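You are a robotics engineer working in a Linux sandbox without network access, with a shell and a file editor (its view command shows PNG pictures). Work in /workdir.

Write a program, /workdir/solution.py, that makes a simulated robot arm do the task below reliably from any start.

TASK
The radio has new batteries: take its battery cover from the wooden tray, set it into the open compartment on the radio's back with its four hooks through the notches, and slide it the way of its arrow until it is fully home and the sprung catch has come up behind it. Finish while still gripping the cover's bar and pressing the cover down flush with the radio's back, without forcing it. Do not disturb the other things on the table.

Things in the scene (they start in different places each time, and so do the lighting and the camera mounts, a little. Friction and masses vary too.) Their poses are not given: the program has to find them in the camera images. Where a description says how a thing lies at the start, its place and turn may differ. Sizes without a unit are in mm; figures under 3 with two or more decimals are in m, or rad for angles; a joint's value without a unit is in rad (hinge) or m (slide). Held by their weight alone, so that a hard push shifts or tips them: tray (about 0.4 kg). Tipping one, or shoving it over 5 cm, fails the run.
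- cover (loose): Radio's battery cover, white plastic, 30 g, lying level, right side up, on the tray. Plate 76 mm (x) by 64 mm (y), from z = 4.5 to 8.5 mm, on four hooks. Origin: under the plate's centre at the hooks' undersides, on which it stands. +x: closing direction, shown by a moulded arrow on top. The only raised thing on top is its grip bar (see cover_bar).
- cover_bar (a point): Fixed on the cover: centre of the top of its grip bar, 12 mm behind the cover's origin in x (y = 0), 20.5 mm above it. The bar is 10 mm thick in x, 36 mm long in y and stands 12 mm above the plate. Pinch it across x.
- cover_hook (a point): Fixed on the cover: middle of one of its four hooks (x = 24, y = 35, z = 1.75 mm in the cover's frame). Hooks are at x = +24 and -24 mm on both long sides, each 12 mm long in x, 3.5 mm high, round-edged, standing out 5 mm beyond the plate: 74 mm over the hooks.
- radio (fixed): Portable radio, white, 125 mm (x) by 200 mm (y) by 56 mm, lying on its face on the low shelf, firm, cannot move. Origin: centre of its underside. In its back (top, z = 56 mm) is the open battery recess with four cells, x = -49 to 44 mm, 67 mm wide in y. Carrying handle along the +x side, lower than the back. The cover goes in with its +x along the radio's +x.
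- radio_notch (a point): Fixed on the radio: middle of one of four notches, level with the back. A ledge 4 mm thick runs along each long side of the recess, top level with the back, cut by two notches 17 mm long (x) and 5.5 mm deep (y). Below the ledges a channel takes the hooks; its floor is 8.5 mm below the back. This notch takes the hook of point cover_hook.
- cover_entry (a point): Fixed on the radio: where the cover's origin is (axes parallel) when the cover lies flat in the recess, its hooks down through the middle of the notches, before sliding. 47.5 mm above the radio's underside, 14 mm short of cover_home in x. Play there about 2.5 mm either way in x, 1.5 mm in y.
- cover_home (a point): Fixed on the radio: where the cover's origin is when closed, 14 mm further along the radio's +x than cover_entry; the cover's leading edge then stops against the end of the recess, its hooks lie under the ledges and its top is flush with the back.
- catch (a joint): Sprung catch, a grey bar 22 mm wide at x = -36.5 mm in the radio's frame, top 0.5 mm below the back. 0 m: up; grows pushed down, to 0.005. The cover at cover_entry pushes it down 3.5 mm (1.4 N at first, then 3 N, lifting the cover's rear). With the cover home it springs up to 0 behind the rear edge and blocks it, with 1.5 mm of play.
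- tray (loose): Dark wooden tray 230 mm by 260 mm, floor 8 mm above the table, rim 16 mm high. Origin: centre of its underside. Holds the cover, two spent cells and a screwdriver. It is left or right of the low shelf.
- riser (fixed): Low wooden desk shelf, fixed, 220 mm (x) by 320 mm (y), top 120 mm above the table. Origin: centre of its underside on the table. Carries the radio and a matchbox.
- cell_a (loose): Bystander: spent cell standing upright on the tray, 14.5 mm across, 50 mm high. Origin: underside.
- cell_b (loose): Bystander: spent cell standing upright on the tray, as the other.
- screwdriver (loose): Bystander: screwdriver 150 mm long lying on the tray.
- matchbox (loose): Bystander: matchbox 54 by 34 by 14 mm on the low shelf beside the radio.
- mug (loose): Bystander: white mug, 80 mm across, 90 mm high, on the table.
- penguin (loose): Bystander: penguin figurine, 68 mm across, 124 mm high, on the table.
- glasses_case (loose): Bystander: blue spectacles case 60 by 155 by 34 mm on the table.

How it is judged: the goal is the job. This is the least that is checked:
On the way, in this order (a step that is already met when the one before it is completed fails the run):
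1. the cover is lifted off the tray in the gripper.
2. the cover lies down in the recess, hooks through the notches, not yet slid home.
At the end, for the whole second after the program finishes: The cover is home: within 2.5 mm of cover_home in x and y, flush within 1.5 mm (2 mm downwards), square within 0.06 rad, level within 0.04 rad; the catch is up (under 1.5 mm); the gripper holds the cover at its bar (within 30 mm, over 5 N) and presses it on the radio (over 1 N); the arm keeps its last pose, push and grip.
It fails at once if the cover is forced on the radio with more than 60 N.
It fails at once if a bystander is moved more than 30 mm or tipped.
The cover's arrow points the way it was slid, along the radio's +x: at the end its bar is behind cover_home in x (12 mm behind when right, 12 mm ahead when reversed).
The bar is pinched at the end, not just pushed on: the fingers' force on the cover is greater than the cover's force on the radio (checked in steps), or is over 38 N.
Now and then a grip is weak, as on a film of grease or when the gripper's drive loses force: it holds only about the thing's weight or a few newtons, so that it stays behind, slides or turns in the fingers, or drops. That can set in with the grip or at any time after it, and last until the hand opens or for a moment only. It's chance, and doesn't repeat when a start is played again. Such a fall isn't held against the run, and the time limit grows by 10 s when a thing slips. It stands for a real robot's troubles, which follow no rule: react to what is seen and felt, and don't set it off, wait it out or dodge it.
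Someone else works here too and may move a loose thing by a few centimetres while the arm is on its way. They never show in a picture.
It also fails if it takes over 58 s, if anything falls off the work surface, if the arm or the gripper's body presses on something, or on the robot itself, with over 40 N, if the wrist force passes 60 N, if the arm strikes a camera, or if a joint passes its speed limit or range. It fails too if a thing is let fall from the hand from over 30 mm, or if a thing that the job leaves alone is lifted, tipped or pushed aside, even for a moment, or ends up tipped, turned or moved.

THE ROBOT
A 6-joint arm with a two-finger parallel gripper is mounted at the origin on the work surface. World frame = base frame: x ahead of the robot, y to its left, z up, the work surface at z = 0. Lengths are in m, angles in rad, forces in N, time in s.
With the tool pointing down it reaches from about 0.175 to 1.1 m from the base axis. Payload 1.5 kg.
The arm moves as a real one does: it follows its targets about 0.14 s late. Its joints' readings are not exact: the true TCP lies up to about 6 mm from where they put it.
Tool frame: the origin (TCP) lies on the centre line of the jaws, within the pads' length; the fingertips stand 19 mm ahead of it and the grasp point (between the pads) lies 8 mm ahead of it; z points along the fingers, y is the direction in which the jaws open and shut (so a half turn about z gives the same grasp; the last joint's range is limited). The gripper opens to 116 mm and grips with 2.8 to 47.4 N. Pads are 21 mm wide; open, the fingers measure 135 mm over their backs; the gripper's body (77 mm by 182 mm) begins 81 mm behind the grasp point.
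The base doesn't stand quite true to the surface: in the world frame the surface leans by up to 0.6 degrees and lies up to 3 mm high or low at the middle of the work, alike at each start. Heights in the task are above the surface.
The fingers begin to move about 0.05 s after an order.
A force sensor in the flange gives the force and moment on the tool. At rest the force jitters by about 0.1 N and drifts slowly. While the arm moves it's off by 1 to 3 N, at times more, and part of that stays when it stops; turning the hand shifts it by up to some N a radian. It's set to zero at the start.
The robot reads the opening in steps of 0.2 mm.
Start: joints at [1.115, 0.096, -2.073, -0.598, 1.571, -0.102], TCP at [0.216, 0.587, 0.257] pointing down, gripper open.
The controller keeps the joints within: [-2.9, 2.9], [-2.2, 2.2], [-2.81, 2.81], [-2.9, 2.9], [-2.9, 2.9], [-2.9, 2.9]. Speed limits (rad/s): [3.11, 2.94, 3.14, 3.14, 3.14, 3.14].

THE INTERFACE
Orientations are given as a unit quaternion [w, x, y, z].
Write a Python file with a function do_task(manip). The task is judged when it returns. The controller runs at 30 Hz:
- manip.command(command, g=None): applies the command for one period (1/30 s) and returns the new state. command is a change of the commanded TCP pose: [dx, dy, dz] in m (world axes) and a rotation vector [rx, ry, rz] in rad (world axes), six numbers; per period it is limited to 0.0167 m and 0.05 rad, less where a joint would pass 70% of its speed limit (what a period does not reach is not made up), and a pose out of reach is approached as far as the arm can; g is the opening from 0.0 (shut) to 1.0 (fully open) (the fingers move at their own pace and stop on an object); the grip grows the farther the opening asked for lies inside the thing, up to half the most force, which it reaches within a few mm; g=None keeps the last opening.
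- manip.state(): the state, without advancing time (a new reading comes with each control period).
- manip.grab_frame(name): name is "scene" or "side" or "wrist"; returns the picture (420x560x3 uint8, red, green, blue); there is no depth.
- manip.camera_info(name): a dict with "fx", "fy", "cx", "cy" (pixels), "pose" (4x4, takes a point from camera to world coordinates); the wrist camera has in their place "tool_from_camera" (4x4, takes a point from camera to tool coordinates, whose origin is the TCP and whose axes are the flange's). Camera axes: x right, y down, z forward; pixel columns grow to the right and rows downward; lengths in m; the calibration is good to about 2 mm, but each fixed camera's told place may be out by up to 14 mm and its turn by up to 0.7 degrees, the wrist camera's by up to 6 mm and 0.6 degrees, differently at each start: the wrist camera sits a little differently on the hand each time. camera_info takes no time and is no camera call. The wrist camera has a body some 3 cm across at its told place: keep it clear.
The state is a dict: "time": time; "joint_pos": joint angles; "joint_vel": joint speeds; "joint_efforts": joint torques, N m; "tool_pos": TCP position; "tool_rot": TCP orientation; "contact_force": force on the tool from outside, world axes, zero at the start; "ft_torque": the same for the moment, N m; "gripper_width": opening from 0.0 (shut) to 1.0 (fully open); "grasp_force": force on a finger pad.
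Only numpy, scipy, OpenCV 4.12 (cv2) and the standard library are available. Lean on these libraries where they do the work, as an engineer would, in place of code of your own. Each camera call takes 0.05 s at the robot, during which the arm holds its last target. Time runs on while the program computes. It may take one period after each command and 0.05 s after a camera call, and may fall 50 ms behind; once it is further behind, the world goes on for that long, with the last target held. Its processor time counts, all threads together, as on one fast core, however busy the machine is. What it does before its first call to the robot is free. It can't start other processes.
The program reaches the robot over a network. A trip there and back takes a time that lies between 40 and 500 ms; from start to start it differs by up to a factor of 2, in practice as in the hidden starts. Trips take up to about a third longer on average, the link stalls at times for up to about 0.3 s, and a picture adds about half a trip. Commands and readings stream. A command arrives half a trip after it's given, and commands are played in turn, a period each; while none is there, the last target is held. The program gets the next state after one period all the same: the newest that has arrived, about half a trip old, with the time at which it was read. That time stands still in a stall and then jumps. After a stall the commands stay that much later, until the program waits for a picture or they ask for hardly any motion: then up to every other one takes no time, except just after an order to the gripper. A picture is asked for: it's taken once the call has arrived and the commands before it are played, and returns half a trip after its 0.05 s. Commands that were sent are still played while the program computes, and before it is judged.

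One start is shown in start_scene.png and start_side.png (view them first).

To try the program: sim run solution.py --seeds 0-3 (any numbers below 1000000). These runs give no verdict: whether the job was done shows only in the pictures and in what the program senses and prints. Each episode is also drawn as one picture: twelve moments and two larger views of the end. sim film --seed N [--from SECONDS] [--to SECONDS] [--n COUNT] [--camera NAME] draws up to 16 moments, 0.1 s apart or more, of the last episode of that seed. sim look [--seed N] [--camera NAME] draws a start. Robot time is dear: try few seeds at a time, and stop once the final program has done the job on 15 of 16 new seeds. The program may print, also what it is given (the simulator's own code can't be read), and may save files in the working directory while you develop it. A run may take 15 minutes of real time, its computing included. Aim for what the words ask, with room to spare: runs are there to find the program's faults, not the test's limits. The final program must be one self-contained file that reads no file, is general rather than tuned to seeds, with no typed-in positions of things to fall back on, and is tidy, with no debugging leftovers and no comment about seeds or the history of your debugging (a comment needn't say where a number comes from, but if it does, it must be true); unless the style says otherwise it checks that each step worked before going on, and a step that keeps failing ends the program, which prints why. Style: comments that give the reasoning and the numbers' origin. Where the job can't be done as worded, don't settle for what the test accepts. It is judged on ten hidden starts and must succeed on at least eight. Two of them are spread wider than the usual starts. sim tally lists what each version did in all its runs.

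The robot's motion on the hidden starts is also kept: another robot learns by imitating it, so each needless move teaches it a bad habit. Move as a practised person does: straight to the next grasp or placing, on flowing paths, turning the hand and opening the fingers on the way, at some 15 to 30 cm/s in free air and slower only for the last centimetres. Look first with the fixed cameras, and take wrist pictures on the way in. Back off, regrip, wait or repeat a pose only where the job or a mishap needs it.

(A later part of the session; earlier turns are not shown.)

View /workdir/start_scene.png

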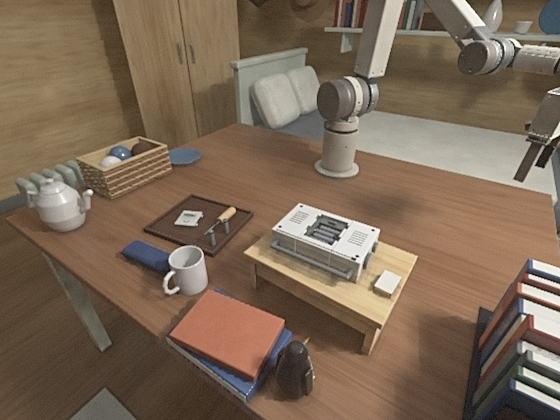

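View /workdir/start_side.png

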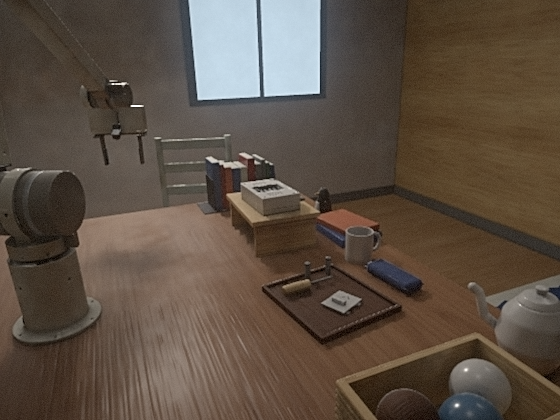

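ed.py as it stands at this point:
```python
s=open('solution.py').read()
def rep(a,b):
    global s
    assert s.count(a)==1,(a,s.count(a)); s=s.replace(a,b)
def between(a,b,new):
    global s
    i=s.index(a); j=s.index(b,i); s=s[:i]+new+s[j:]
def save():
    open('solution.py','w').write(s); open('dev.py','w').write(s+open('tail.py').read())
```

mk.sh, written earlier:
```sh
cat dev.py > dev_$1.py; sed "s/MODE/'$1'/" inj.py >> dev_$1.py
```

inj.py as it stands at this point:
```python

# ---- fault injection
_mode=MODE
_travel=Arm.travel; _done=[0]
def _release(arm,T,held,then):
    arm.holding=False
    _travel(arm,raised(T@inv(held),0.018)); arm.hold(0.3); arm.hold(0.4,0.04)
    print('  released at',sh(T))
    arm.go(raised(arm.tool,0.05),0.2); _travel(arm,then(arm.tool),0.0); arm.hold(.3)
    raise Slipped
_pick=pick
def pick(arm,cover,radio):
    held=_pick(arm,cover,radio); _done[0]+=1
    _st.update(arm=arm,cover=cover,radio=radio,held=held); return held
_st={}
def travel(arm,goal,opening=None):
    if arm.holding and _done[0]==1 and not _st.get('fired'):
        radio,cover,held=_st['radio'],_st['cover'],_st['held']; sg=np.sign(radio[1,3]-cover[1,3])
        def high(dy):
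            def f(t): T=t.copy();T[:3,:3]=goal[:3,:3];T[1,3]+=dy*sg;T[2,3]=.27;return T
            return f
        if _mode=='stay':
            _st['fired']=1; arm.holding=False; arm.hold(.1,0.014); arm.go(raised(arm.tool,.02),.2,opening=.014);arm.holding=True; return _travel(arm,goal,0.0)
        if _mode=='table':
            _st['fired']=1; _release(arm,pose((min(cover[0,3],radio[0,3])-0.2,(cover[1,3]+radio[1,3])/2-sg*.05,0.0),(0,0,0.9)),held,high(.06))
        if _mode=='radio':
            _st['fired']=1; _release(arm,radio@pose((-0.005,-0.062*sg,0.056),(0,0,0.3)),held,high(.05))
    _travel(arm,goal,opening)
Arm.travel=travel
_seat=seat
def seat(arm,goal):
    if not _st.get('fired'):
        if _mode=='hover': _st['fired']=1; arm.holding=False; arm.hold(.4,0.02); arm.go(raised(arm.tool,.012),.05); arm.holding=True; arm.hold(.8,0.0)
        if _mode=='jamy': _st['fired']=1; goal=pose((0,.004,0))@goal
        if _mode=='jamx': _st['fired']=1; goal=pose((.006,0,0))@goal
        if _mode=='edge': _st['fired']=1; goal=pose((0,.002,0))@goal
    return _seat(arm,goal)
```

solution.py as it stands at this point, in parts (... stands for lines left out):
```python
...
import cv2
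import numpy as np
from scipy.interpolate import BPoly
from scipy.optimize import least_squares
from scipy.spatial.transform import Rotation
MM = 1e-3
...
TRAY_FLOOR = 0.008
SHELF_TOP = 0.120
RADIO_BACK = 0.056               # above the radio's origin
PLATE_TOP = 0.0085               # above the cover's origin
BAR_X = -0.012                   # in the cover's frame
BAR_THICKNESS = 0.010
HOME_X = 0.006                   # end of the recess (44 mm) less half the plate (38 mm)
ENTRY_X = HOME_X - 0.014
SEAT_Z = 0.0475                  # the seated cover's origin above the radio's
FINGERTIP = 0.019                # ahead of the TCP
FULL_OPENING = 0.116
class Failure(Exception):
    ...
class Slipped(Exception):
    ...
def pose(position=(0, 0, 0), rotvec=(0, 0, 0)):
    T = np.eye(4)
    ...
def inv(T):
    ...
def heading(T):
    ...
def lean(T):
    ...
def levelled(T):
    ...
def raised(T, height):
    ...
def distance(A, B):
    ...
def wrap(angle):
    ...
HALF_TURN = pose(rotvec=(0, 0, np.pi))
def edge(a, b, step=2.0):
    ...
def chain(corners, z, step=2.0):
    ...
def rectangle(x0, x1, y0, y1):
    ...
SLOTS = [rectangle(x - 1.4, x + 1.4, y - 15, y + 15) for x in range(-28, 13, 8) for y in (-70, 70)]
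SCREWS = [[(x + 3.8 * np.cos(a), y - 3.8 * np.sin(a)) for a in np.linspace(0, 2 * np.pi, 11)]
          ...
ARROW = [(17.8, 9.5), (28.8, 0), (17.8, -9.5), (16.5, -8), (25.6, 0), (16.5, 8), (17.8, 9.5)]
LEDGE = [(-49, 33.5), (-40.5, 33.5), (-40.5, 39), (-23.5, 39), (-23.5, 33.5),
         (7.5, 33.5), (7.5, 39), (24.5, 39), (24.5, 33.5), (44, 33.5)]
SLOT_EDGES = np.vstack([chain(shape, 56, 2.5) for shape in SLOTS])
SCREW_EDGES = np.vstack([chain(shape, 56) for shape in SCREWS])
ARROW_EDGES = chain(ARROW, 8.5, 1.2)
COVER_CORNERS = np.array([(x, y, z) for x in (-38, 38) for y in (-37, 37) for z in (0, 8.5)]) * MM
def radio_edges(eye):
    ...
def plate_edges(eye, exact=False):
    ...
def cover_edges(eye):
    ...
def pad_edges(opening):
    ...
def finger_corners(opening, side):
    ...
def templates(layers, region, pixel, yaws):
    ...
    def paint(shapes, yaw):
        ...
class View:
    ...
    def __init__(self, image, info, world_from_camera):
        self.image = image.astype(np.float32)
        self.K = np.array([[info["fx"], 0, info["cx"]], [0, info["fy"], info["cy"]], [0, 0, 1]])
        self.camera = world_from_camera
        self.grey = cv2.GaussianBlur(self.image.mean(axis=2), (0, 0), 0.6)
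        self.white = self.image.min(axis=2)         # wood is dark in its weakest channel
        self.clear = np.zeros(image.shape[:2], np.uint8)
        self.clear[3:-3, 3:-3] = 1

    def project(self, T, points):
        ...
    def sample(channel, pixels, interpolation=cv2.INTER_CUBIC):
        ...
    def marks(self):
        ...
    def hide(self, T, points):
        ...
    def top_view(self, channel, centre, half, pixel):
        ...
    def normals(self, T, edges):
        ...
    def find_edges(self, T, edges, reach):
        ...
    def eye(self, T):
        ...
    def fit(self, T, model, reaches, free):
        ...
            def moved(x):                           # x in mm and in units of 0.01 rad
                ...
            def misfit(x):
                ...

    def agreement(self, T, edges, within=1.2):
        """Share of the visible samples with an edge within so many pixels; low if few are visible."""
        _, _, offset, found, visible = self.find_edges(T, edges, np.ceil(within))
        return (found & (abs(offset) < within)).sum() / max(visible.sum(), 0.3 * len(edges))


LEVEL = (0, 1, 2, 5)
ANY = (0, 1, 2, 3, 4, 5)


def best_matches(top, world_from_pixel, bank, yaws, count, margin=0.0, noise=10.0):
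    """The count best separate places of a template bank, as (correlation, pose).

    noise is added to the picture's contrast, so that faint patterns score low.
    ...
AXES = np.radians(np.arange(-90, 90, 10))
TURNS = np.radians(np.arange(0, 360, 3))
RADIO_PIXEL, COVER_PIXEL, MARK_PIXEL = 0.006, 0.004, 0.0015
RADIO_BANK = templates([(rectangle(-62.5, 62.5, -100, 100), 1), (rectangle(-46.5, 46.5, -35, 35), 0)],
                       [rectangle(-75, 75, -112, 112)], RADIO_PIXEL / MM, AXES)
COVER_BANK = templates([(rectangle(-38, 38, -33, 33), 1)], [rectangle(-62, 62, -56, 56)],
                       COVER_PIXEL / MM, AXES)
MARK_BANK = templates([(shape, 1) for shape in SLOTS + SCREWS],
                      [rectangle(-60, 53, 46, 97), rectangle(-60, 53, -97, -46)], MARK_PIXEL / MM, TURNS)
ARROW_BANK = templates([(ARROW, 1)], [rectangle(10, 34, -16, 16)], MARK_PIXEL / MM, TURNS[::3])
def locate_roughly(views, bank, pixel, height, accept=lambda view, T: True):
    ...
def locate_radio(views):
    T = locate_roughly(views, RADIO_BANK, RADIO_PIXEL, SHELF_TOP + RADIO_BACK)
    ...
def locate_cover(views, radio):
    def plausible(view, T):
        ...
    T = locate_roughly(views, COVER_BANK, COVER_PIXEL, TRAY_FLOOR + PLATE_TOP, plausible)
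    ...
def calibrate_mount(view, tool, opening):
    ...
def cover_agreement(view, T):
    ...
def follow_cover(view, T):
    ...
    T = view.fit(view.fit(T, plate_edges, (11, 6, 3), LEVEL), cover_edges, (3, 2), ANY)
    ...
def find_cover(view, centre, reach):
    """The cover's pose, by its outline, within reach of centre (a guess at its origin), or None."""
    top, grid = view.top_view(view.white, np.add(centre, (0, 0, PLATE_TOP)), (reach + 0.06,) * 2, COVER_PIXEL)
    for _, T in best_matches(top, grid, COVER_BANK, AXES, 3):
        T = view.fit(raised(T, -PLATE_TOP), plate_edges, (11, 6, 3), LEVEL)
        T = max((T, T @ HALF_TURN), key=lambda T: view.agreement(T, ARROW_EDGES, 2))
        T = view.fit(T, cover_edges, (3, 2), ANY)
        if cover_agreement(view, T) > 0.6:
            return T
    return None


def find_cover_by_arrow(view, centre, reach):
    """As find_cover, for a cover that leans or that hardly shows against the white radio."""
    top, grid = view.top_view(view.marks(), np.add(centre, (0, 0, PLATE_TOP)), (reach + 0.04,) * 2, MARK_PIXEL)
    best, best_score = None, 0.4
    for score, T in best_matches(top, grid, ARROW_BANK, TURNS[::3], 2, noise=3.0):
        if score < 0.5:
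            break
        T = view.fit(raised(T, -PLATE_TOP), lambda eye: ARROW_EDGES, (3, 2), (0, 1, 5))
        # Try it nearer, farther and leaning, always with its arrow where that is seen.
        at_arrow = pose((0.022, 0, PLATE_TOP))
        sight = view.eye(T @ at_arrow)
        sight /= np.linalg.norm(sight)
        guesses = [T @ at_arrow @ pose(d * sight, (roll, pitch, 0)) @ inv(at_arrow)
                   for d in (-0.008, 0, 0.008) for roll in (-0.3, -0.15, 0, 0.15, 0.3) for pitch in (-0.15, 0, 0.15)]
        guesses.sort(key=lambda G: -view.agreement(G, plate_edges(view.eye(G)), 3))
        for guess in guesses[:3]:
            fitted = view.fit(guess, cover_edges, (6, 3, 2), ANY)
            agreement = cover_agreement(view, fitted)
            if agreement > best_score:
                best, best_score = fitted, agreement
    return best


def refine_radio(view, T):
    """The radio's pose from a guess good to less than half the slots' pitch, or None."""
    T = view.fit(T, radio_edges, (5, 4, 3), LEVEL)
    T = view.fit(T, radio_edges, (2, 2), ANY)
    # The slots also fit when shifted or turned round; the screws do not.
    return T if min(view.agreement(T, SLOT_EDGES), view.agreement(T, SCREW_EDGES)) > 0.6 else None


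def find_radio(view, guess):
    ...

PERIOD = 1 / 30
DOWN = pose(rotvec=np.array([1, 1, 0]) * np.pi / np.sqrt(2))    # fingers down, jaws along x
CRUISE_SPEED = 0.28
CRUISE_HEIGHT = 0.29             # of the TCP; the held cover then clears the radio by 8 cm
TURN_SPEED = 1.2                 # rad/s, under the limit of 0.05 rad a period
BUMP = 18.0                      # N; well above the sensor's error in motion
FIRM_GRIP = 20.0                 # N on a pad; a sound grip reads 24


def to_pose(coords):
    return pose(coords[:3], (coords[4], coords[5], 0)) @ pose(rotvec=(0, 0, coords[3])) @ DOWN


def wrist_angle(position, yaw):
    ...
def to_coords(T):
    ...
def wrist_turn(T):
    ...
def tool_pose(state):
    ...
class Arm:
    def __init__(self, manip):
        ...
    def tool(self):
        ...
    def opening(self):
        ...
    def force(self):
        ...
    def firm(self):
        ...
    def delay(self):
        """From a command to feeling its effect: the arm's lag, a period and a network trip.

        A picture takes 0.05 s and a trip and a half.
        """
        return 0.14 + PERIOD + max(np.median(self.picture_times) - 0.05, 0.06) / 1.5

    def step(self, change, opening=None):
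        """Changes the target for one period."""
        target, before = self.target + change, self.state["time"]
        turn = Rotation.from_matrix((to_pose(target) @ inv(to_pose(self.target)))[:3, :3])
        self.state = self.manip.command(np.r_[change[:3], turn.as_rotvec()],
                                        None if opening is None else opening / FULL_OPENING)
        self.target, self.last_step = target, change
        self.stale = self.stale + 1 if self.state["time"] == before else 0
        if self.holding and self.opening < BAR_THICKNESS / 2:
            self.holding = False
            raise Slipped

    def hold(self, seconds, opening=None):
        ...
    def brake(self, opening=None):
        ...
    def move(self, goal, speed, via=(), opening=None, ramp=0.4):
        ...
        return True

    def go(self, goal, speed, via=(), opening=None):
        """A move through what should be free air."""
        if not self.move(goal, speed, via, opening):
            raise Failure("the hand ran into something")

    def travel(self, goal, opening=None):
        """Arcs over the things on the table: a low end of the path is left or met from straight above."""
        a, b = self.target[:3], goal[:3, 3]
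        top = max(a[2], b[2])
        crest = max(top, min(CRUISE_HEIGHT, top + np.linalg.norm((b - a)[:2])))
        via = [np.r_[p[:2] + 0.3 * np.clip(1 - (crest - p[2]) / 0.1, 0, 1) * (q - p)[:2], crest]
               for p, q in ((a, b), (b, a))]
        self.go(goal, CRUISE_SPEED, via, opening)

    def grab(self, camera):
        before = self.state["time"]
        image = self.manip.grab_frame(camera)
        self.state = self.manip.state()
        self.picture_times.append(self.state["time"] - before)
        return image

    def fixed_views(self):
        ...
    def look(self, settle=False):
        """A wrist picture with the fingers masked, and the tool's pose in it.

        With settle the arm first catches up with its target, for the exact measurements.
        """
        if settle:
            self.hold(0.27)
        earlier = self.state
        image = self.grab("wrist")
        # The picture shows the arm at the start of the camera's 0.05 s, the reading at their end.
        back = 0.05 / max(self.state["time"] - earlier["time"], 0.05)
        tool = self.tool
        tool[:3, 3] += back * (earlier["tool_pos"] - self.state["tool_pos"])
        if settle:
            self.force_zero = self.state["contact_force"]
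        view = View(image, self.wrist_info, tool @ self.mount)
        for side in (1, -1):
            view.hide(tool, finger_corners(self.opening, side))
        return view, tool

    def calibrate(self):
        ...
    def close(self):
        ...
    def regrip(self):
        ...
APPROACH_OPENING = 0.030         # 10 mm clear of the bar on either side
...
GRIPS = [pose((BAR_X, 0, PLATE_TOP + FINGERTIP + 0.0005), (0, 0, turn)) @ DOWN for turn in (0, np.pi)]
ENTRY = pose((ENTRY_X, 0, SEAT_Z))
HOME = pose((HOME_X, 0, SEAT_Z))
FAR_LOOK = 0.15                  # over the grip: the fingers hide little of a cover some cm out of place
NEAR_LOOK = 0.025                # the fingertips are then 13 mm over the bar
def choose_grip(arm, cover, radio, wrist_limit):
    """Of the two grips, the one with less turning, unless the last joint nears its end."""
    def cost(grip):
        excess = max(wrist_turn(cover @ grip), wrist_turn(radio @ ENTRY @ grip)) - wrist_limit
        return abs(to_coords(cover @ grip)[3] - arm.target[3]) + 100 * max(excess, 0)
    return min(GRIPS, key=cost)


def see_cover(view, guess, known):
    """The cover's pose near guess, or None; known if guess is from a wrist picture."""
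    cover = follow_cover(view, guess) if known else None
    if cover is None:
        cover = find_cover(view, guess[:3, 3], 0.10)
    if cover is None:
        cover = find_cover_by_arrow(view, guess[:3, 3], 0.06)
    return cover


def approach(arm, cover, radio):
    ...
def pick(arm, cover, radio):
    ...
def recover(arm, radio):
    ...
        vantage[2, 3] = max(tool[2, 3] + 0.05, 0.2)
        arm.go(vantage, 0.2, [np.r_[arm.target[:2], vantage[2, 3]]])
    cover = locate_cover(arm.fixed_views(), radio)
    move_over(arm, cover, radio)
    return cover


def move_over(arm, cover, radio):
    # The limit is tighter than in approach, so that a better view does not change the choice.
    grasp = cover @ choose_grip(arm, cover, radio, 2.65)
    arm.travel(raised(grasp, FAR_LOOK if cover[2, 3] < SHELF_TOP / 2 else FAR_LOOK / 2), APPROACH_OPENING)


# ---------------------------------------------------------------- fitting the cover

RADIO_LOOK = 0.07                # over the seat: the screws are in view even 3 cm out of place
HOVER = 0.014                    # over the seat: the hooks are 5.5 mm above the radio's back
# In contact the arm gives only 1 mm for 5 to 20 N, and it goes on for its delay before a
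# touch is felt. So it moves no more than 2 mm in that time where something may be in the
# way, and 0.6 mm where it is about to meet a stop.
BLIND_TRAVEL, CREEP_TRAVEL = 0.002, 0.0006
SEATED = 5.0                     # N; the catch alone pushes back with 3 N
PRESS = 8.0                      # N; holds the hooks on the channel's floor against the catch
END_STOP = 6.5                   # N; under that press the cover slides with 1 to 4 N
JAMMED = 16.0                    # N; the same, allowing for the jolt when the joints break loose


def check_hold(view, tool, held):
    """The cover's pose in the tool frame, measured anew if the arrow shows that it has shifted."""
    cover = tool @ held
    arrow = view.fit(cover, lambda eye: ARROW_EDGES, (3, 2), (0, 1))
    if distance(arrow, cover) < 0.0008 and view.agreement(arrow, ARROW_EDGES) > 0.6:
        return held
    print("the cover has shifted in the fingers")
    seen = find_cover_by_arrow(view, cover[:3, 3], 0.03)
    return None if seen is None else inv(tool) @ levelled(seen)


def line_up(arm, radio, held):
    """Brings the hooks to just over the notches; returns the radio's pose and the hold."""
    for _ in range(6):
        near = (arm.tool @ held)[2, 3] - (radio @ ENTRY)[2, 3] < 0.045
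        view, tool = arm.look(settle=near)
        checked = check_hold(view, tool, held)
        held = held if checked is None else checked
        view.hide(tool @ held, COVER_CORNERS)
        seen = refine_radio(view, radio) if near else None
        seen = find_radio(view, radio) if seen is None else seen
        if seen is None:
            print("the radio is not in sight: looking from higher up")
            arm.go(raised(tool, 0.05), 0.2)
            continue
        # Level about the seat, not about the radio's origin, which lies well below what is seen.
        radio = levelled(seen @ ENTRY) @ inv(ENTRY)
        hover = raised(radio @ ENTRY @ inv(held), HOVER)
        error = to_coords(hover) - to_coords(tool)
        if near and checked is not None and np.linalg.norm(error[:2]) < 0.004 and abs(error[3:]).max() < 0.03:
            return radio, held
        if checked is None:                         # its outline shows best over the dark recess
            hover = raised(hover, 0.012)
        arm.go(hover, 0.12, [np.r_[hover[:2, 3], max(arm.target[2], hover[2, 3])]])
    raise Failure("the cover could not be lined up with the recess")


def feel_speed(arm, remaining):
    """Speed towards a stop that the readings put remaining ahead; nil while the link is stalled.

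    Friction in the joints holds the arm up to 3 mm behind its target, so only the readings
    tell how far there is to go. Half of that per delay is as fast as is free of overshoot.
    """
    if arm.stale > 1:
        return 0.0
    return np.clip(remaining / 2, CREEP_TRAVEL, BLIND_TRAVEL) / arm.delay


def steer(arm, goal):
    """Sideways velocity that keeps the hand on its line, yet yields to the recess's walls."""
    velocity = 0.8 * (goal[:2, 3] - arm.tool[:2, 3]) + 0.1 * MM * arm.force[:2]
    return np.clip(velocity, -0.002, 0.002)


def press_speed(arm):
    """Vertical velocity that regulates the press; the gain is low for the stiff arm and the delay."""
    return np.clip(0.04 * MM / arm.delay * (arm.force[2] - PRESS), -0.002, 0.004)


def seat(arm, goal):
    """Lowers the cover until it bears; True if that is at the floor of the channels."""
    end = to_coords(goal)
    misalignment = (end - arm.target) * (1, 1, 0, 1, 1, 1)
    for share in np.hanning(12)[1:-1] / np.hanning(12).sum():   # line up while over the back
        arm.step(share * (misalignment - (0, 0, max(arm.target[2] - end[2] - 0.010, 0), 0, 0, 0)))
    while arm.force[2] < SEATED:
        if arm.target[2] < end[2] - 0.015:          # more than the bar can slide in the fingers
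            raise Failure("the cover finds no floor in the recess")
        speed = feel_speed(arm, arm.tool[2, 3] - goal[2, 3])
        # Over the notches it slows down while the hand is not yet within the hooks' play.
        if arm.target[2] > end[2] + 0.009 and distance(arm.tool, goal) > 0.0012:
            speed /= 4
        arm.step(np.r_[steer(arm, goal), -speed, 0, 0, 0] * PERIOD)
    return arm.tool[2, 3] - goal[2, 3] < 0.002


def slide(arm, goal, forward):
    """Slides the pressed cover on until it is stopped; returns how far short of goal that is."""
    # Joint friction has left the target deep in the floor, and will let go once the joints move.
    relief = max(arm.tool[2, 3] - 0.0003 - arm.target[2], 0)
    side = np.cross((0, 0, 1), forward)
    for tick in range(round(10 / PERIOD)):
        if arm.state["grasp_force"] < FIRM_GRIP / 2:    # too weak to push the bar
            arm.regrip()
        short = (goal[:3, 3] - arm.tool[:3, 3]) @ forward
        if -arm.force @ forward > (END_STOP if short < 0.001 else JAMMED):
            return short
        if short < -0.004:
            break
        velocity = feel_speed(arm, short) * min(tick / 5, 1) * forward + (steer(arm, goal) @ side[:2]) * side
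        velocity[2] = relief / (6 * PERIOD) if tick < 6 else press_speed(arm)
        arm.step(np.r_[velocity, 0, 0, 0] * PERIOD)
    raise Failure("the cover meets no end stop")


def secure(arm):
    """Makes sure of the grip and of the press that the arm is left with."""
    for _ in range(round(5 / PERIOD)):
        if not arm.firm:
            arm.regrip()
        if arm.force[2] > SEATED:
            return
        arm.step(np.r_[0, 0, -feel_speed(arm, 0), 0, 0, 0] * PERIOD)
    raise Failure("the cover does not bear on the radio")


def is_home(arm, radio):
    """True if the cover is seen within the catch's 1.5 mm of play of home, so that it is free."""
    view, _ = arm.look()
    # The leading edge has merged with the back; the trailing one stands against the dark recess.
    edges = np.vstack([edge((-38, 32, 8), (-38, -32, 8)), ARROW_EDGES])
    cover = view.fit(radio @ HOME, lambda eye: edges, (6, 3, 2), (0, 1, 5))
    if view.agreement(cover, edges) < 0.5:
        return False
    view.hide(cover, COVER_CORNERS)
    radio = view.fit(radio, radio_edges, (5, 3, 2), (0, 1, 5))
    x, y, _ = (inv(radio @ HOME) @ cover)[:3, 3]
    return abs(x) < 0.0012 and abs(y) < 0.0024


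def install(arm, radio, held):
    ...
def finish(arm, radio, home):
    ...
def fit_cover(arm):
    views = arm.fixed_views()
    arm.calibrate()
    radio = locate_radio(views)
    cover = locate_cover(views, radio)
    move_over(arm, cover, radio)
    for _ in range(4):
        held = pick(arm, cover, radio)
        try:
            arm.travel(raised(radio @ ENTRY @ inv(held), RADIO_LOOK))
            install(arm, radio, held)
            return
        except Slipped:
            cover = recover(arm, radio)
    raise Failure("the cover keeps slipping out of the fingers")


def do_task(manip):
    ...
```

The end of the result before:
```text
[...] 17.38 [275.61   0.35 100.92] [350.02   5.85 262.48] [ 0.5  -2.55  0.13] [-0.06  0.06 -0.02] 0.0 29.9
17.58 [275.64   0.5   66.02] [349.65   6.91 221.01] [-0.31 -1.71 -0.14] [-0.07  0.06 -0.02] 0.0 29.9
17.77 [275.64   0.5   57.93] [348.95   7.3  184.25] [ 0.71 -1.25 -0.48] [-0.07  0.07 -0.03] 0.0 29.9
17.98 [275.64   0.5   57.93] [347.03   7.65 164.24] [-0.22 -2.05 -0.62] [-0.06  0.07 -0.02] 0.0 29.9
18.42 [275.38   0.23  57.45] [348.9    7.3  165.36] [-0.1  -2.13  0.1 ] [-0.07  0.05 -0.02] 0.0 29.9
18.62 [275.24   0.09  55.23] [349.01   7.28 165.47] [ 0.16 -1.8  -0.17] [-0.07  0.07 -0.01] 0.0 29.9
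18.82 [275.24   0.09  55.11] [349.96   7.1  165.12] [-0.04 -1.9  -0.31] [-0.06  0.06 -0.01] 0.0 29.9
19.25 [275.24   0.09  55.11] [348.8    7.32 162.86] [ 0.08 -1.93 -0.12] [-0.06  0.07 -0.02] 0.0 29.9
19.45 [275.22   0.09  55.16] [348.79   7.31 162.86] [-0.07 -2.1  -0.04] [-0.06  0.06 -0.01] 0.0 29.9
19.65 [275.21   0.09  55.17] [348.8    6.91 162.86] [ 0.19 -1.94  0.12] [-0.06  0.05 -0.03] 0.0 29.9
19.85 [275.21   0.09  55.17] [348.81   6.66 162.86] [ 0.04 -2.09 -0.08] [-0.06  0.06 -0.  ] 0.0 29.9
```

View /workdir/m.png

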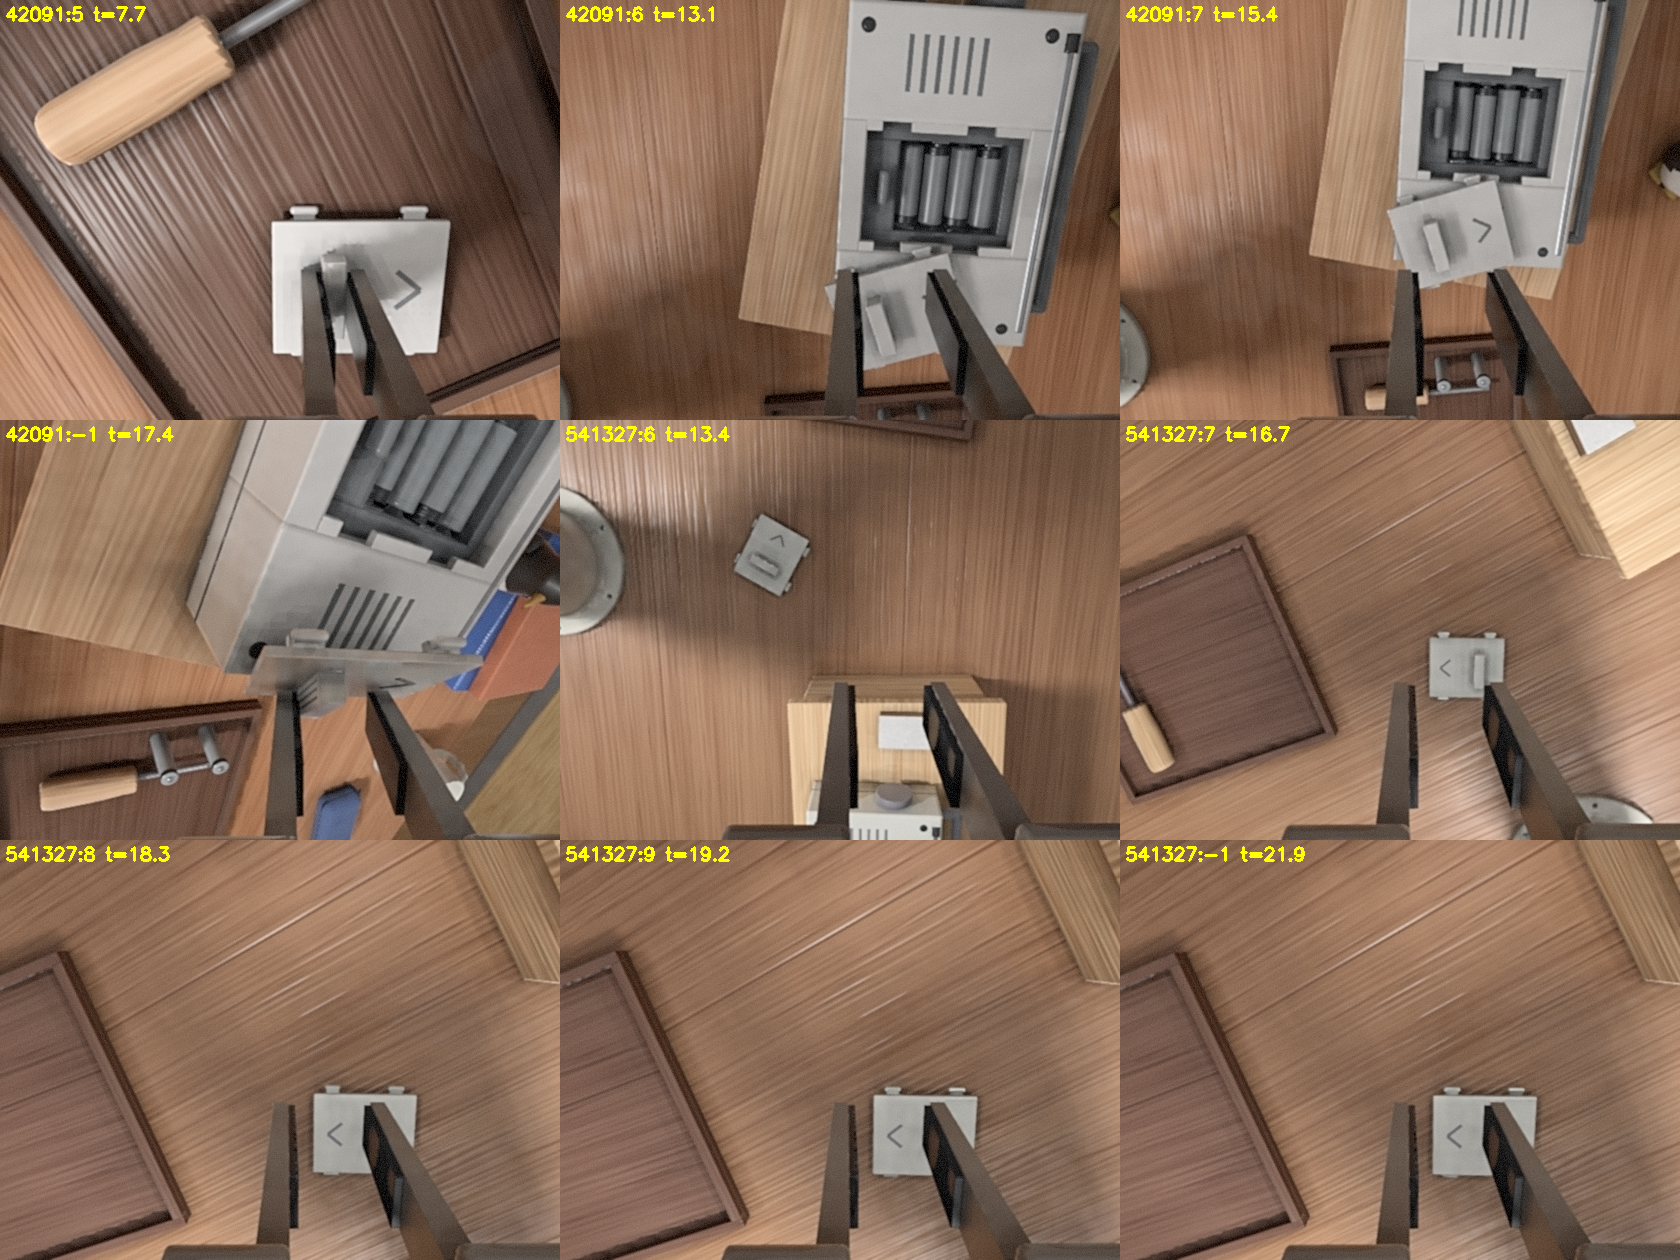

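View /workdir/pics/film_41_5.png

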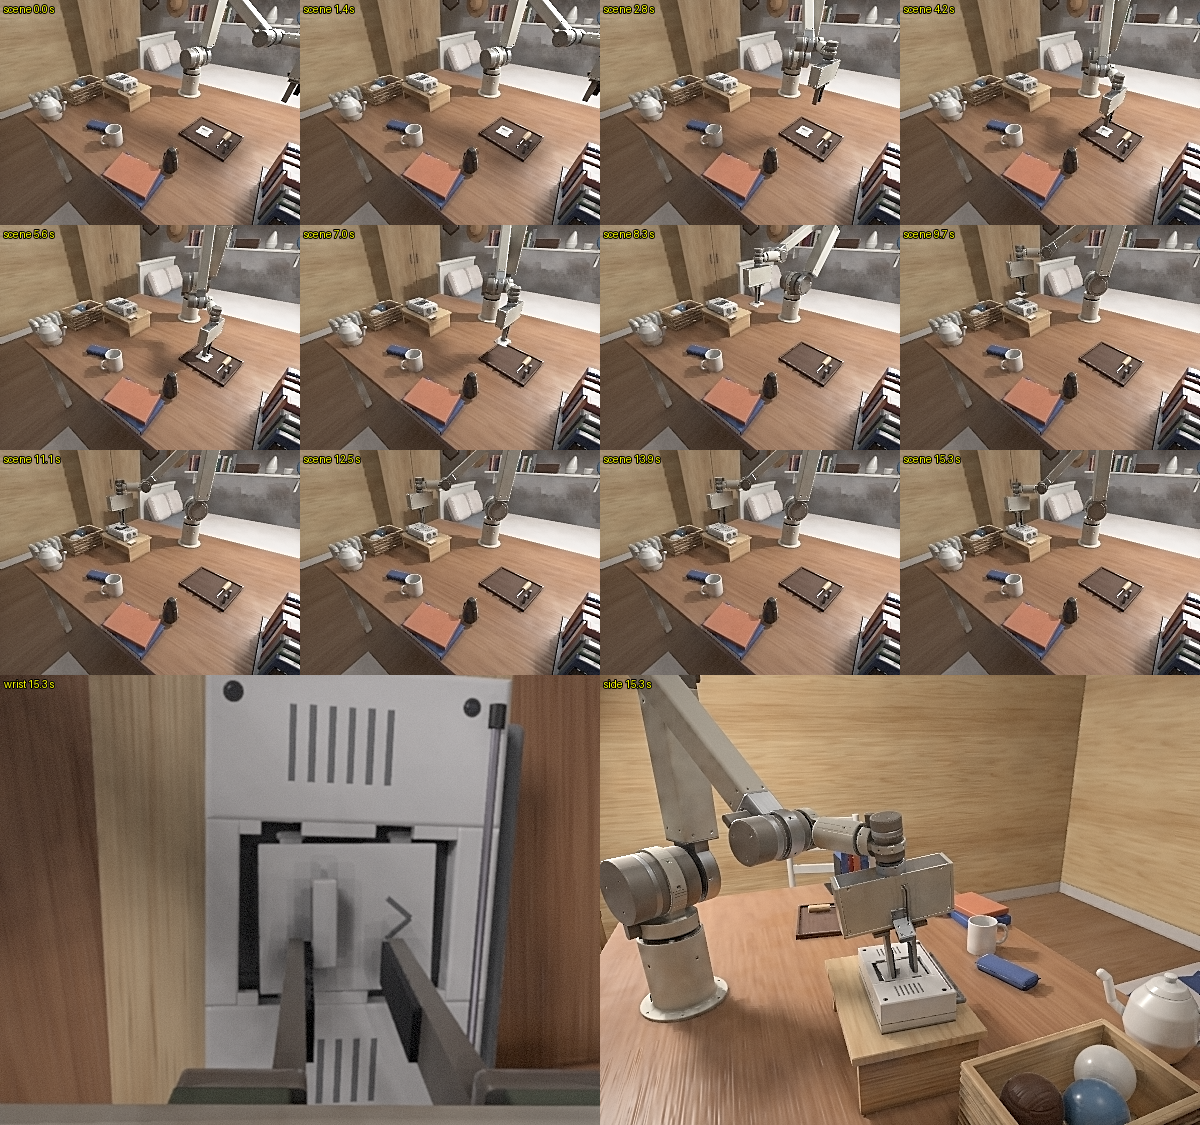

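```bash
cd /workdir; python3 - <<'E'
from ed import *
rep("self.grey = cv2.GaussianBlur(self.image.mean(axis=2), (0, 0), 0.6)",
    "self.grey = cv2.GaussianBlur(self.image[..., 1:].mean(axis=2), (0, 0), 0.6)     # wood is light in red")
rep('''        T = view.fit(T, cover_edges, (3, 2), ANY)
        if cover_agreement(view, T) > 0.6:
            return T
''','''        T = view.fit(T, cover_edges, (4, 3, 2), ANY)
        if cover_agreement(view, T) > 0.7:
            return T
''')
between("def find_cover_by_arrow","def refine_radio",'''def follow_arrow(view, T):
    """T moved in its plane until its arrow is on the picture's, or None."""
    T = view.fit(T, lambda eye: ARROW_EDGES, (4, 3, 2), IN_PLANE)
    return T if view.agreement(T, ARROW_EDGES) > 0.7 else None


def find_arrow(view, centre, reach):
    """The cover's pose by its arrow alone, taken to be level at centre's height, or None.

    This is for when the outline hardly shows against the white radio.
    """
    top, grid = view.top_view(view.marks(), np.add(centre, (0, 0, PLATE_TOP)), (reach + 0.04,) * 2, MARK_PIXEL)
    for score, T in best_matches(top, grid, ARROW_BANK, TURNS[::3], 3, noise=3.0):
        T = follow_arrow(view, raised(T, -PLATE_TOP)) if score > 0.5 else None
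        if T is not None:
            return T
    return None


''')
rep('''LEVEL = (0, 1, 2, 5)
''','''IN_PLANE = (0, 1, 5)
LEVEL = (0, 1, 2, 5)
''')
s_=None
import ed
ed.s=ed.s.replace("(6, 3, 2), (0, 1, 5))","(6, 3, 2), IN_PLANE)").replace("(5, 3, 2), (0, 1, 5))","(5, 3, 2), IN_PLANE)")
rep('''        if settle:
            self.force_zero = self.state["contact_force"]
''','''        # What the controller could not reach is not made up: start again from where the arm is.
        if np.linalg.norm(self.target[:3] - self.state["tool_pos"]) > 0.02:
            self.hold(0.5)
            self.target = to_coords(self.tool)
''')
rep('''    def step(self, change, opening=None):''','''    def tare(self):
        """The sensor's zero wanders as the arm moves, so it is taken anew before each contact."""
        self.force_zero = self.state["contact_force"]

    def step(self, change, opening=None):''')
rep('''    def travel(self, goal''','''    def hop(self, goal, speed, opening=None):
        """A short move that does its sideways part at the higher end."""
        low, high = sorted((self.target[:3], goal[:3, 3]), key=lambda p: p[2])
        self.go(goal, speed, [np.r_[low[:2], high[2]]], opening)

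    def travel(self, goal''')
rep('''    def grab(self, camera):''','''    def feel_speed(self, remaining):
        """Speed towards a stop that the readings put remaining ahead; nil while the link is stalled.

        Friction in the joints holds the arm up to 3 mm behind its target, so only the readings
        tell how far there is to go. Half of that per delay slows down without overshoot.
        """
        if self.stale > 1:
            return 0.0
        return np.clip(remaining / 2, CREEP_TRAVEL, BLIND_TRAVEL) / self.delay

    def feel_down(self, force, depth, speed):
        """Sinks until something pushes back with force; False if nothing does within depth."""
        lowest = self.target[2] - depth
        while self.force[2] < force:
            if self.target[2] < lowest:
                return False
            self.step(np.r_[0, 0, -self.feel_speed(speed), 0, 0, 0] * PERIOD)
        return True

    def grab(self, camera):''')
rep('''    def feel_down(self, force, depth, speed):
        """Sinks until something pushes back with force; False if nothing does within depth."""''','''    def feel_down(self, force, depth, creep=False):
        """Sinks until something pushes back with force; False if nothing does within depth."""''')
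rep("-self.feel_speed(speed)","-self.feel_speed(0 if creep else depth)")
between("def feel_speed(arm","def steer","")
ed.s=ed.s.replace("feel_speed(arm, ","arm.feel_speed(")
blk='''# In contact the arm gives only 1 mm for 5 to 20 N, and it goes on for its delay before a
# touch is felt. So it moves no more than 2 mm in that time where something may be in the
# way, and 0.6 mm where it is about to meet a stop.
BLIND_TRAVEL, CREEP_TRAVEL = 0.002, 0.0006
'''
rep(blk,"")
rep("a sound grip reads 24\n","a sound grip reads 24\n"+blk)
between("def see_cover","# ---------------------------------------------------------------- fitting the cover",'''def move_over(arm, cover, radio):
    # The limit is tighter than in approach, so that a better view does not change the choice.
    grasp = cover @ choose_grip(arm, cover, radio, 2.65)
    arm.travel(raised(grasp, FAR_LOOK if cover[2, 3] < SHELF_TOP / 2 else FAR_LOOK / 2), APPROACH_OPENING)


def draw_back(arm, tool, lowest):
    """Rises, and takes the fingers out of the camera's line of sight."""
    vantage = tool @ pose((-0.035, 0, 0))
    vantage[2, 3] = max(vantage[2, 3] + 0.04, lowest)
    arm.hop(vantage, 0.2)


def on_radio(cover):
    return cover[2, 3] > SHELF_TOP + RADIO_BACK / 2


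def see_cover(view, guess, close):
    """The cover's pose near guess, or None; close says that guess is from a wrist picture."""
    follow, find = (follow_arrow, find_arrow) if on_radio(guess) else (follow_cover, find_cover)
    cover = follow(view, guess) if close else None
    cover = find(view, guess[:3, 3], 0.09) if cover is None else cover
    return cover if cover is not None and abs(cover[2, 3] - guess[2, 3]) < 0.025 else None


def approach(arm, cover, radio):
    """Comes down to just over the bar, following the cover if it has been moved.

    Returns the cover's pose and the grip to take.
    """
    for _ in range(6):
        near = arm.target[2] - cover[2, 3] < 0.07
        view, tool = arm.look(settle=near)
        seen = see_cover(view, cover, near)
        if seen is None:
            print("the cover is not in sight: looking from higher up")
            draw_back(arm, tool, cover[2, 3] + FAR_LOOK / 2)
            continue
        cover = levelled(seen)
        if lean(cover) > 0.45:
            raise Failure("the cover stands too steeply to be gripped")
        grip = choose_grip(arm, cover, radio, 2.85)
        hover = cover @ grip @ pose((0, 0, -NEAR_LOOK))
        if near and distance(hover, tool) < 0.008 and abs(to_coords(hover)[3] - arm.target[3]) < 0.1:
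            return cover, grip
        arm.hop(hover, 0.2, APPROACH_OPENING)
    raise Failure("the hand cannot be brought over the cover's bar")


def straddle(arm, cover, grasp, radio):
    """Lowers the open fingers on either side of the bar; False if that goes wrong."""
    arm.tare()
    over = [(grasp @ (0, 0, -NEAR_LOOK, 1))[:3]]
    if on_radio(cover):
        # Its height is then only a guess: it may lie on the back, in the recess or half in.
        return arm.move(raised(grasp, 0.005), 0.05, over) and arm.feel_down(3.5, 0.020)
    # Beside the shelf the gripper's body may touch it. Otherwise the long ramp is enough
    # to keep the arm from overshooting into the plate.
    cramped = cover[2, 3] < SHELF_TOP / 2 and distance(cover, radio) < 0.26
    return arm.move(grasp, 0.008 if cramped else 0.1, over, ramp=0.7)


def pick(arm, cover, radio):
    """Grips the bar; returns the cover's pose in the tool frame."""
    for _ in range(3):
        cover, grip = approach(arm, cover, radio)
        if straddle(arm, cover, cover @ grip, radio):
            if not arm.close() and abs(arm.opening - BAR_THICKNESS) < 0.002:
                arm.regrip()
            view, tool = arm.look()
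            seen = see_cover(view, tool @ inv(grip), close=True)
            # The bar is 36 mm long and the pads 21 mm wide.
            if arm.firm and seen is not None and distance(seen @ grip, tool) < 0.0075:
                arm.holding = True
                return inv(tool) @ levelled(seen)
        print("the grip missed the bar: trying again")
        arm.hold(0.2, APPROACH_OPENING)
        arm.go(cover @ grip @ pose((0, 0, -NEAR_LOOK)), 0.1)
    raise Failure("the bar could not be gripped")


def find_dropped(view, tool, radio):
    """A cover lying right side up on the table, the tray, the shelf or the radio, or None."""
    def over_radio(T, margin):
        x, y, _ = (inv(radio) @ T)[:3, 3]
        return abs(x) < 0.0625 + margin and abs(y) < 0.1 + margin

    for height in (TRAY_FLOOR / 2, SHELF_TOP):
        if height < tool[2, 3]:
            cover = find_cover(view, np.r_[tool[:2, 3], height], 0.2)
            if cover is not None and -0.012 < cover[2, 3] - height < 0.03 and not over_radio(cover, 0):
                return cover
    back = radio[2, 3] + RADIO_BACK
    if back < tool[2, 3] + PLATE_TOP:
        cover = find_arrow(view, np.r_[radio[:2, 3], back], 0.11)
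        if cover is not None and over_radio(cover, 0.02):
            return cover
    return None


def recover(arm, radio):
    """Finds the cover after it has slipped, and leaves the hand over it."""
    print("the cover slipped out of the fingers")
    arm.brake(APPROACH_OPENING)
    arm.hold(0.3)                                   # it may still be falling
    for _ in range(3):
        view, tool = arm.look()
        cover = find_dropped(view, tool, radio)
        if cover is not None:
            if distance(cover, tool) > 0.04 or tool[2, 3] - cover[2, 3] > 0.2:
                move_over(arm, levelled(cover), radio)
            return cover
        draw_back(arm, tool, 0.2)
    cover = locate_cover(arm.fixed_views(), radio)
    move_over(arm, cover, radio)
    return cover


''')
between("def check_hold","def steer",'''def check_hold(view, tool, held, near):
    """The cover's pose in the tool frame, measured anew if it has shifted; None if unclear.

    The arrow always shows. The outline shows well only near the dark recess.
    """
    cover = tool @ held
    arrow = follow_arrow(view, cover)
    if arrow is not None and distance(arrow, cover) < 0.0008:
        if not near:
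            return held
        seen = view.fit(cover, cover_edges, (5, 3, 2), ANY)
        if lean(inv(cover) @ seen) < np.radians(3.5) or cover_agreement(view, seen) < 0.8:
            return held
    print("the cover has shifted in the fingers")
    arrow = find_arrow(view, cover[:3, 3], 0.02)
    if arrow is None:
        return None
    # The pads leave it free only to slide and to roll. Try it lower and rolled, always with
    # its arrow where that is seen.
    centre = pose((0.022, 0, PLATE_TOP))
    sight = view.eye(arrow @ centre) / np.linalg.norm(view.eye(arrow @ centre))
    guesses = [arrow @ centre @ pose(-drop * MM * sight, (roll, 0, 0)) @ inv(centre)
               for drop in (-3, 0, 3, 6, 9, 12) for roll in np.linspace(-0.3, 0.3, 7)]
    guesses.sort(key=lambda T: -view.agreement(T, plate_edges(view.eye(T), exact=True), 2))
    seen = max((view.fit(T, cover_edges, (3, 2), ANY) for T in guesses[:3]), key=lambda T: cover_agreement(view, T))
    return inv(tool) @ levelled(seen) if cover_agreement(view, seen) > 0.65 else None


def line_up(arm, radio, held):
    """Brings the hooks to just over the notches; returns the radio's pose and the hold."""
    for _ in range(7):
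        near = (arm.tool @ held)[2, 3] - (radio @ ENTRY)[2, 3] < 0.045
        view, tool = arm.look(settle=near)
        checked = check_hold(view, tool, held, near)
        held = held if checked is None else checked
        view.hide(tool @ held, COVER_CORNERS)
        seen = refine_radio(view, radio) if near else None
        seen = find_radio(view, radio) if seen is None else seen
        if seen is None:
            print("the radio is not in sight: looking from higher up")
            arm.go(raised(tool, 0.05), 0.2)
            continue
        # Level about the seat, not about the radio's origin, which lies well below what is seen.
        radio = levelled(seen @ ENTRY) @ inv(ENTRY)
        entry = radio @ ENTRY @ inv(held)
        error = to_coords(tool) - to_coords(entry)
        aligned = np.linalg.norm(error[:2]) < 0.004 and abs(error[3:]).max() < 0.03
        if error[2] < 0.0025 and np.linalg.norm(error[:2]) < 0.006:     # picked up from its seat
            return radio, held
        if error[2] < 0.0105:                       # picked up from the back: lift it clear first
            arm.go(raised(tool, 0.015), 0.05)
        elif near and aligned and checked is not None:
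            arm.tare()
            return radio, held
        # A cover that has slid by an unknown amount may hang up to the bar's height lower.
        arm.hop(raised(entry, HOVER + (0.012 if checked is None else 0)), 0.12)
    raise Failure("the cover could not be lined up with the recess")


''')
between("def secure","def is_home",'''def secure(arm):
    """Makes sure of the grip and of the press that the arm is left with."""
    if not arm.firm:
        arm.regrip()
    if not arm.feel_down(SEATED, 0.010, creep=True):
        raise Failure("the cover does not bear on the radio")


''')
rep('''            arm.travel(raised(radio @ ENTRY @ inv(held), RADIO_LOOK))
''','''            if not on_radio(cover):
                arm.travel(raised(radio @ ENTRY @ inv(held), RADIO_LOOK))
''')
save()
E
python3 - <<'E'
s=open('/workdir/inj.py').read()
s=s.replace("min(cover[0,3],radio[0,3])-0.2,(cover[1,3]+radio[1,3])/2-sg*.05,0.0","0.33,(cover[1,3]+radio[1,3])/2+0.02*-sg,0.0")
s=s.replace("        if _mode=='table':","""        if _mode=='slid':
            _st['fired']=1; arm.holding=False; arm.hold(.3,0.014); arm.go(raised(arm.tool,.004)@pose((.003,0,0),(0,.12,0)),.05);arm.hold(.3);arm.close();arm.holding=True
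        if _mode=='shelf':
            _st['fired']=1; _release(arm,radio@pose((-0.045,-0.14,0.0),(0,0,-0.2)),held,high(.05))
        if _mode=='table':""")
open('/workdir/inj.py','w').write(s)
E
for m in stay table radio hover jamy jamx edge slid shelf; do sh mk.sh $m; done
sim run dev_radio.py --seeds 0; sim run dev_hover.py --seeds 5; sim run dev_slid.py --seeds 1;  sim run dev_table.py --seeds 3
```

```text
seed 0: ran (33.81 s, 2.43 s of it while the program computed)
  peaks (forces smoothed over 0.04 s; joint_speed as a share of its limit): {'wrist_N': 19.7, 'joint_speed': 0.37}
  printed:
      [4.7] see_cover maxF 0 [ 451.4  -167.2    12.87] [  0.07  -0.7  -22.05] ag 1.00 moved 16.0
      [6.2] see_cover maxF 0 [ 450.92 -166.99    9.77] [  0.21   0.55 -22.07] ag 1.00 moved 0.5
      [7.7] see_cover maxF 0 [ 449.62 -166.7     9.35] [ -0.05   0.42 -22.67] ag 0.97 moved 1.0
      [7.7] pick maxF 2 off [-0.77 -0.18  0.88] F [-0.14  0.17  0.35] grip 24 q6 -1.68 delay 0.28
      released at [440. 211. 176.] [ 0.    0.   17.19]
    the cover slipped out of the fingers
      [14.1] recover maxF 4 [432.5  198.74 176.  ] [ 0.    0.   12.71]
      [14.6] see_cover maxF 0 [433.28 197.54 176.  ] [ 0.    0.   17.13] ag 0.55 moved 1.4
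      [15.7] see_cover maxF 0 [435.01 197.43 176.  ] [ 0.    0.   17.63] ag 0.35 moved 1.7
      [18.2] see_cover maxF 0 [436.29 200.73 176.49] [ 0.13 -0.35 16.13] ag 0.54 moved 2.6
      [18.2] pick maxF 13 off [ 2.89 -0.11 -0.08] F [ 0.61 -0.36  8.35] grip 31 q6 -1.59 delay 0.28
    the radio is not in sight: looking from higher up
    the cover has shifted in the fingers
    the radio is not in sight: looking from higher up
    the radio is not in sight: looking from higher up
      [25.2] line_up maxF 9 [466.65 285.85 122.53] [ 0.    0.   -3.42] coarse err 25 res [-0.2  -0.63 14.06]
      [28.1] seat maxF 6 True [-0.01  0.27 -0.19] F [-0.9  -1.14  5.8 ]
      [31.5] slide maxF 21 -0.42 [ 0.41 -0.14 -0.55] F [-6.62 -0.7  12.69]
      [31.7] is_home maxF 0 True F [-10.13  -1.06  15.65] grip 28
    the cover is home
      after [-10.66  -1.04  15.59]
    ID 42091
seed 0 drawn, picture: /workdir/pics/film_43_0.png
1 run
seed 5: ran (23.8 s, 1.08 s of it while the program computed)
  peaks (forces smoothed over 0.04 s; joint_speed as a share of its limit): {'wrist_N': 24.21, 'joint_speed': 0.29}
  printed:
      [3.1] see_cover maxF 0 [420.1  289.31  13.94] [ 1.01 -0.75 -7.08] ag 1.00 moved 9.1
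      [4.6] see_cover maxF 0 [419.62 287.76  11.13] [ 1.   -0.11 -7.37] ag 1.00 moved 1.6
      [6.2] see_cover maxF 0 [419.71 287.61  10.6 ] [ 0.5  -0.1  -7.51] ag 1.00 moved 0.7
      [6.2] pick maxF 2 off [-0.62 -0.21  1.58] F [-0.02 -0.5  -0.47] grip 24 q6 -0.95 delay 0.29
      [11.0] line_up maxF 1 [ 405.73 -360.63  120.74] [ 0.    0.   -6.34] coarse err 6 res [ 1.58 -0.87 18.54]
    the cover slipped out of the fingers
      [13.6] recover maxF 1 [ 398.84 -358.75  176.  ] [ 0.    0.   -5.96]
      [14.1] see_cover maxF 0 [ 398.87 -359.14  176.  ] [ 0.  0. -5.] ag 0.33 moved 0.4
      [17.5] see_cover maxF 0 [ 401.09 -360.57  169.77] [-0.04 -0.42 -3.06] ag 0.86 moved 1.2
      [17.5] pick maxF 23 off [-1.58  0.12 -0.09] F [6.36 5.07 8.99] grip 24 q6 -2.35 delay 0.29
      [18.0] line_up maxF 12 [ 405.82 -360.68  121.18] [ 0.    0.   -6.39] coarse err 6 res [ 3.29 -0.43  1.09]
      [18.3] seat maxF 12 True [ 3.23 -1.53  1.16] F [7.73 3.5  6.28]
      [21.5] slide maxF 25 0.12 [-0.12 -0.02  0.97] F [-6.44  1.77 13.24]
      [21.7] is_home maxF 0 True F [-8.83  2.91 14.61] grip 29
    the cover is home
      after [-8.82  2.84 14.56]
    ID 994497
seed 5 drawn, picture: /workdir/pics/film_44_5.png
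1 run
seed 1: ran (21.15 s, 0.78 s of it while the program computed)
  peaks (forces smoothed over 0.04 s; joint_speed as a share of its limit): {'wrist_N': 17.4, 'joint_speed': 0.28}
  printed:
      [4.0] see_cover maxF 0 [581.25  88.85  11.  ] [-0.26 -0.96 12.2 ] ag 1.00 moved 8.9
      [5.5] see_cover maxF 0 [580.27  88.27   9.41] [-0.54 -0.29 11.94] ag 1.00 moved 1.1
      [7.1] see_cover maxF 0 [579.94  88.12   9.14] [-0.5  -0.27 11.65] ag 1.00 moved 1.2
      [7.1] pick maxF 3 off [-1.07  0.02  0.85] F [ 0.05  0.56 -0.37] grip 24 q6 -1.74 delay 0.28
    the cover has shifted in the fingers
      [12.5] line_up maxF 3 [ 565.15 -315.67  121.05] [0.   0.   6.21] coarse err 9 res [-0.03 -0.09 13.82]
      [15.5] seat maxF 5 True [ 0.3   0.65 -0.78] F [-1.47  0.55  5.1 ]
      [18.9] slide maxF 17 -0.35 [ 0.32  0.37 -1.33] F [-7.07  0.18 12.25]
      [19.1] is_home maxF 0 True F [-9.61  0.55 14.17] grip 24
    the cover is home
      after [-10.01   0.58  14.37]
    ID 613174
seed 1 drawn, picture: /workdir/pics/film_45_1.png
1 run
seed 3: ran (23.71 s, 0.49 s of it while the program computed)
  peaks (forces smoothed over 0.04 s; joint_speed as a share of its limit): {'wrist_N': 1.59, 'joint_speed': 0.59}
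  printed:
      [3.2] see_cover maxF 0 [418.59 244.35  12.69] [  0.82   0.05 -36.61] ag 1.00 moved 14.4
      [4.7] see_cover maxF 0 [418.48 243.    10.07] [  0.22   0.02 -36.58] ag 1.00 moved 1.4
      [6.3] see_cover maxF 0 [417.95 243.17   9.92] [  0.39   0.2  -37.03] ag 0.97 moved 0.4
      [6.3] pick maxF 2 off [-0.24 -0.11  0.95] F [ 0.23 -0.05 -0.28] grip 24 q6 -0.52 delay 0.30
      released at [330.  -22.5   0. ] [ 0.    0.   51.57]
    the cover slipped out of the fingers
      [15.8] recover maxF 3 [338.2  -24.81   3.93] [ 0.79 -2.15 51.96]
      [16.1] see_cover maxF 0 [339.35 -21.48   3.06] [-0.41  0.25 51.88] ag 1.00 moved 3.5
      [17.6] see_cover maxF 0 [339.09 -21.6    0.47] [-0.26 -0.36 51.81] ag 1.00 moved 0.3
      [18.5] see_cover maxF 0 [339.13 -21.6    0.5 ] [-0.53 -0.52 51.86] ag 0.95 moved 0.0
      [19.4] see_cover maxF 0 [339.15 -21.64   0.54] [-0.41 -0.38 51.89] ag 1.00 moved 0.0
      [20.3] see_cover maxF 0 [339.09 -21.59   0.46] [-0.48 -0.37 51.88] ag 0.96 moved 0.1
      [21.2] see_cover maxF 0 [339.07 -21.71   0.43] [-0.46 -0.47 51.83] ag 0.95 moved 0.1
    stopped: the hand cannot be brought over the cover's bar
      after [ 0.15 -1.58 -0.12]
    ID 541327
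seed 3 drawn, picture: /workdir/pics/film_46_3.png
1 run
```

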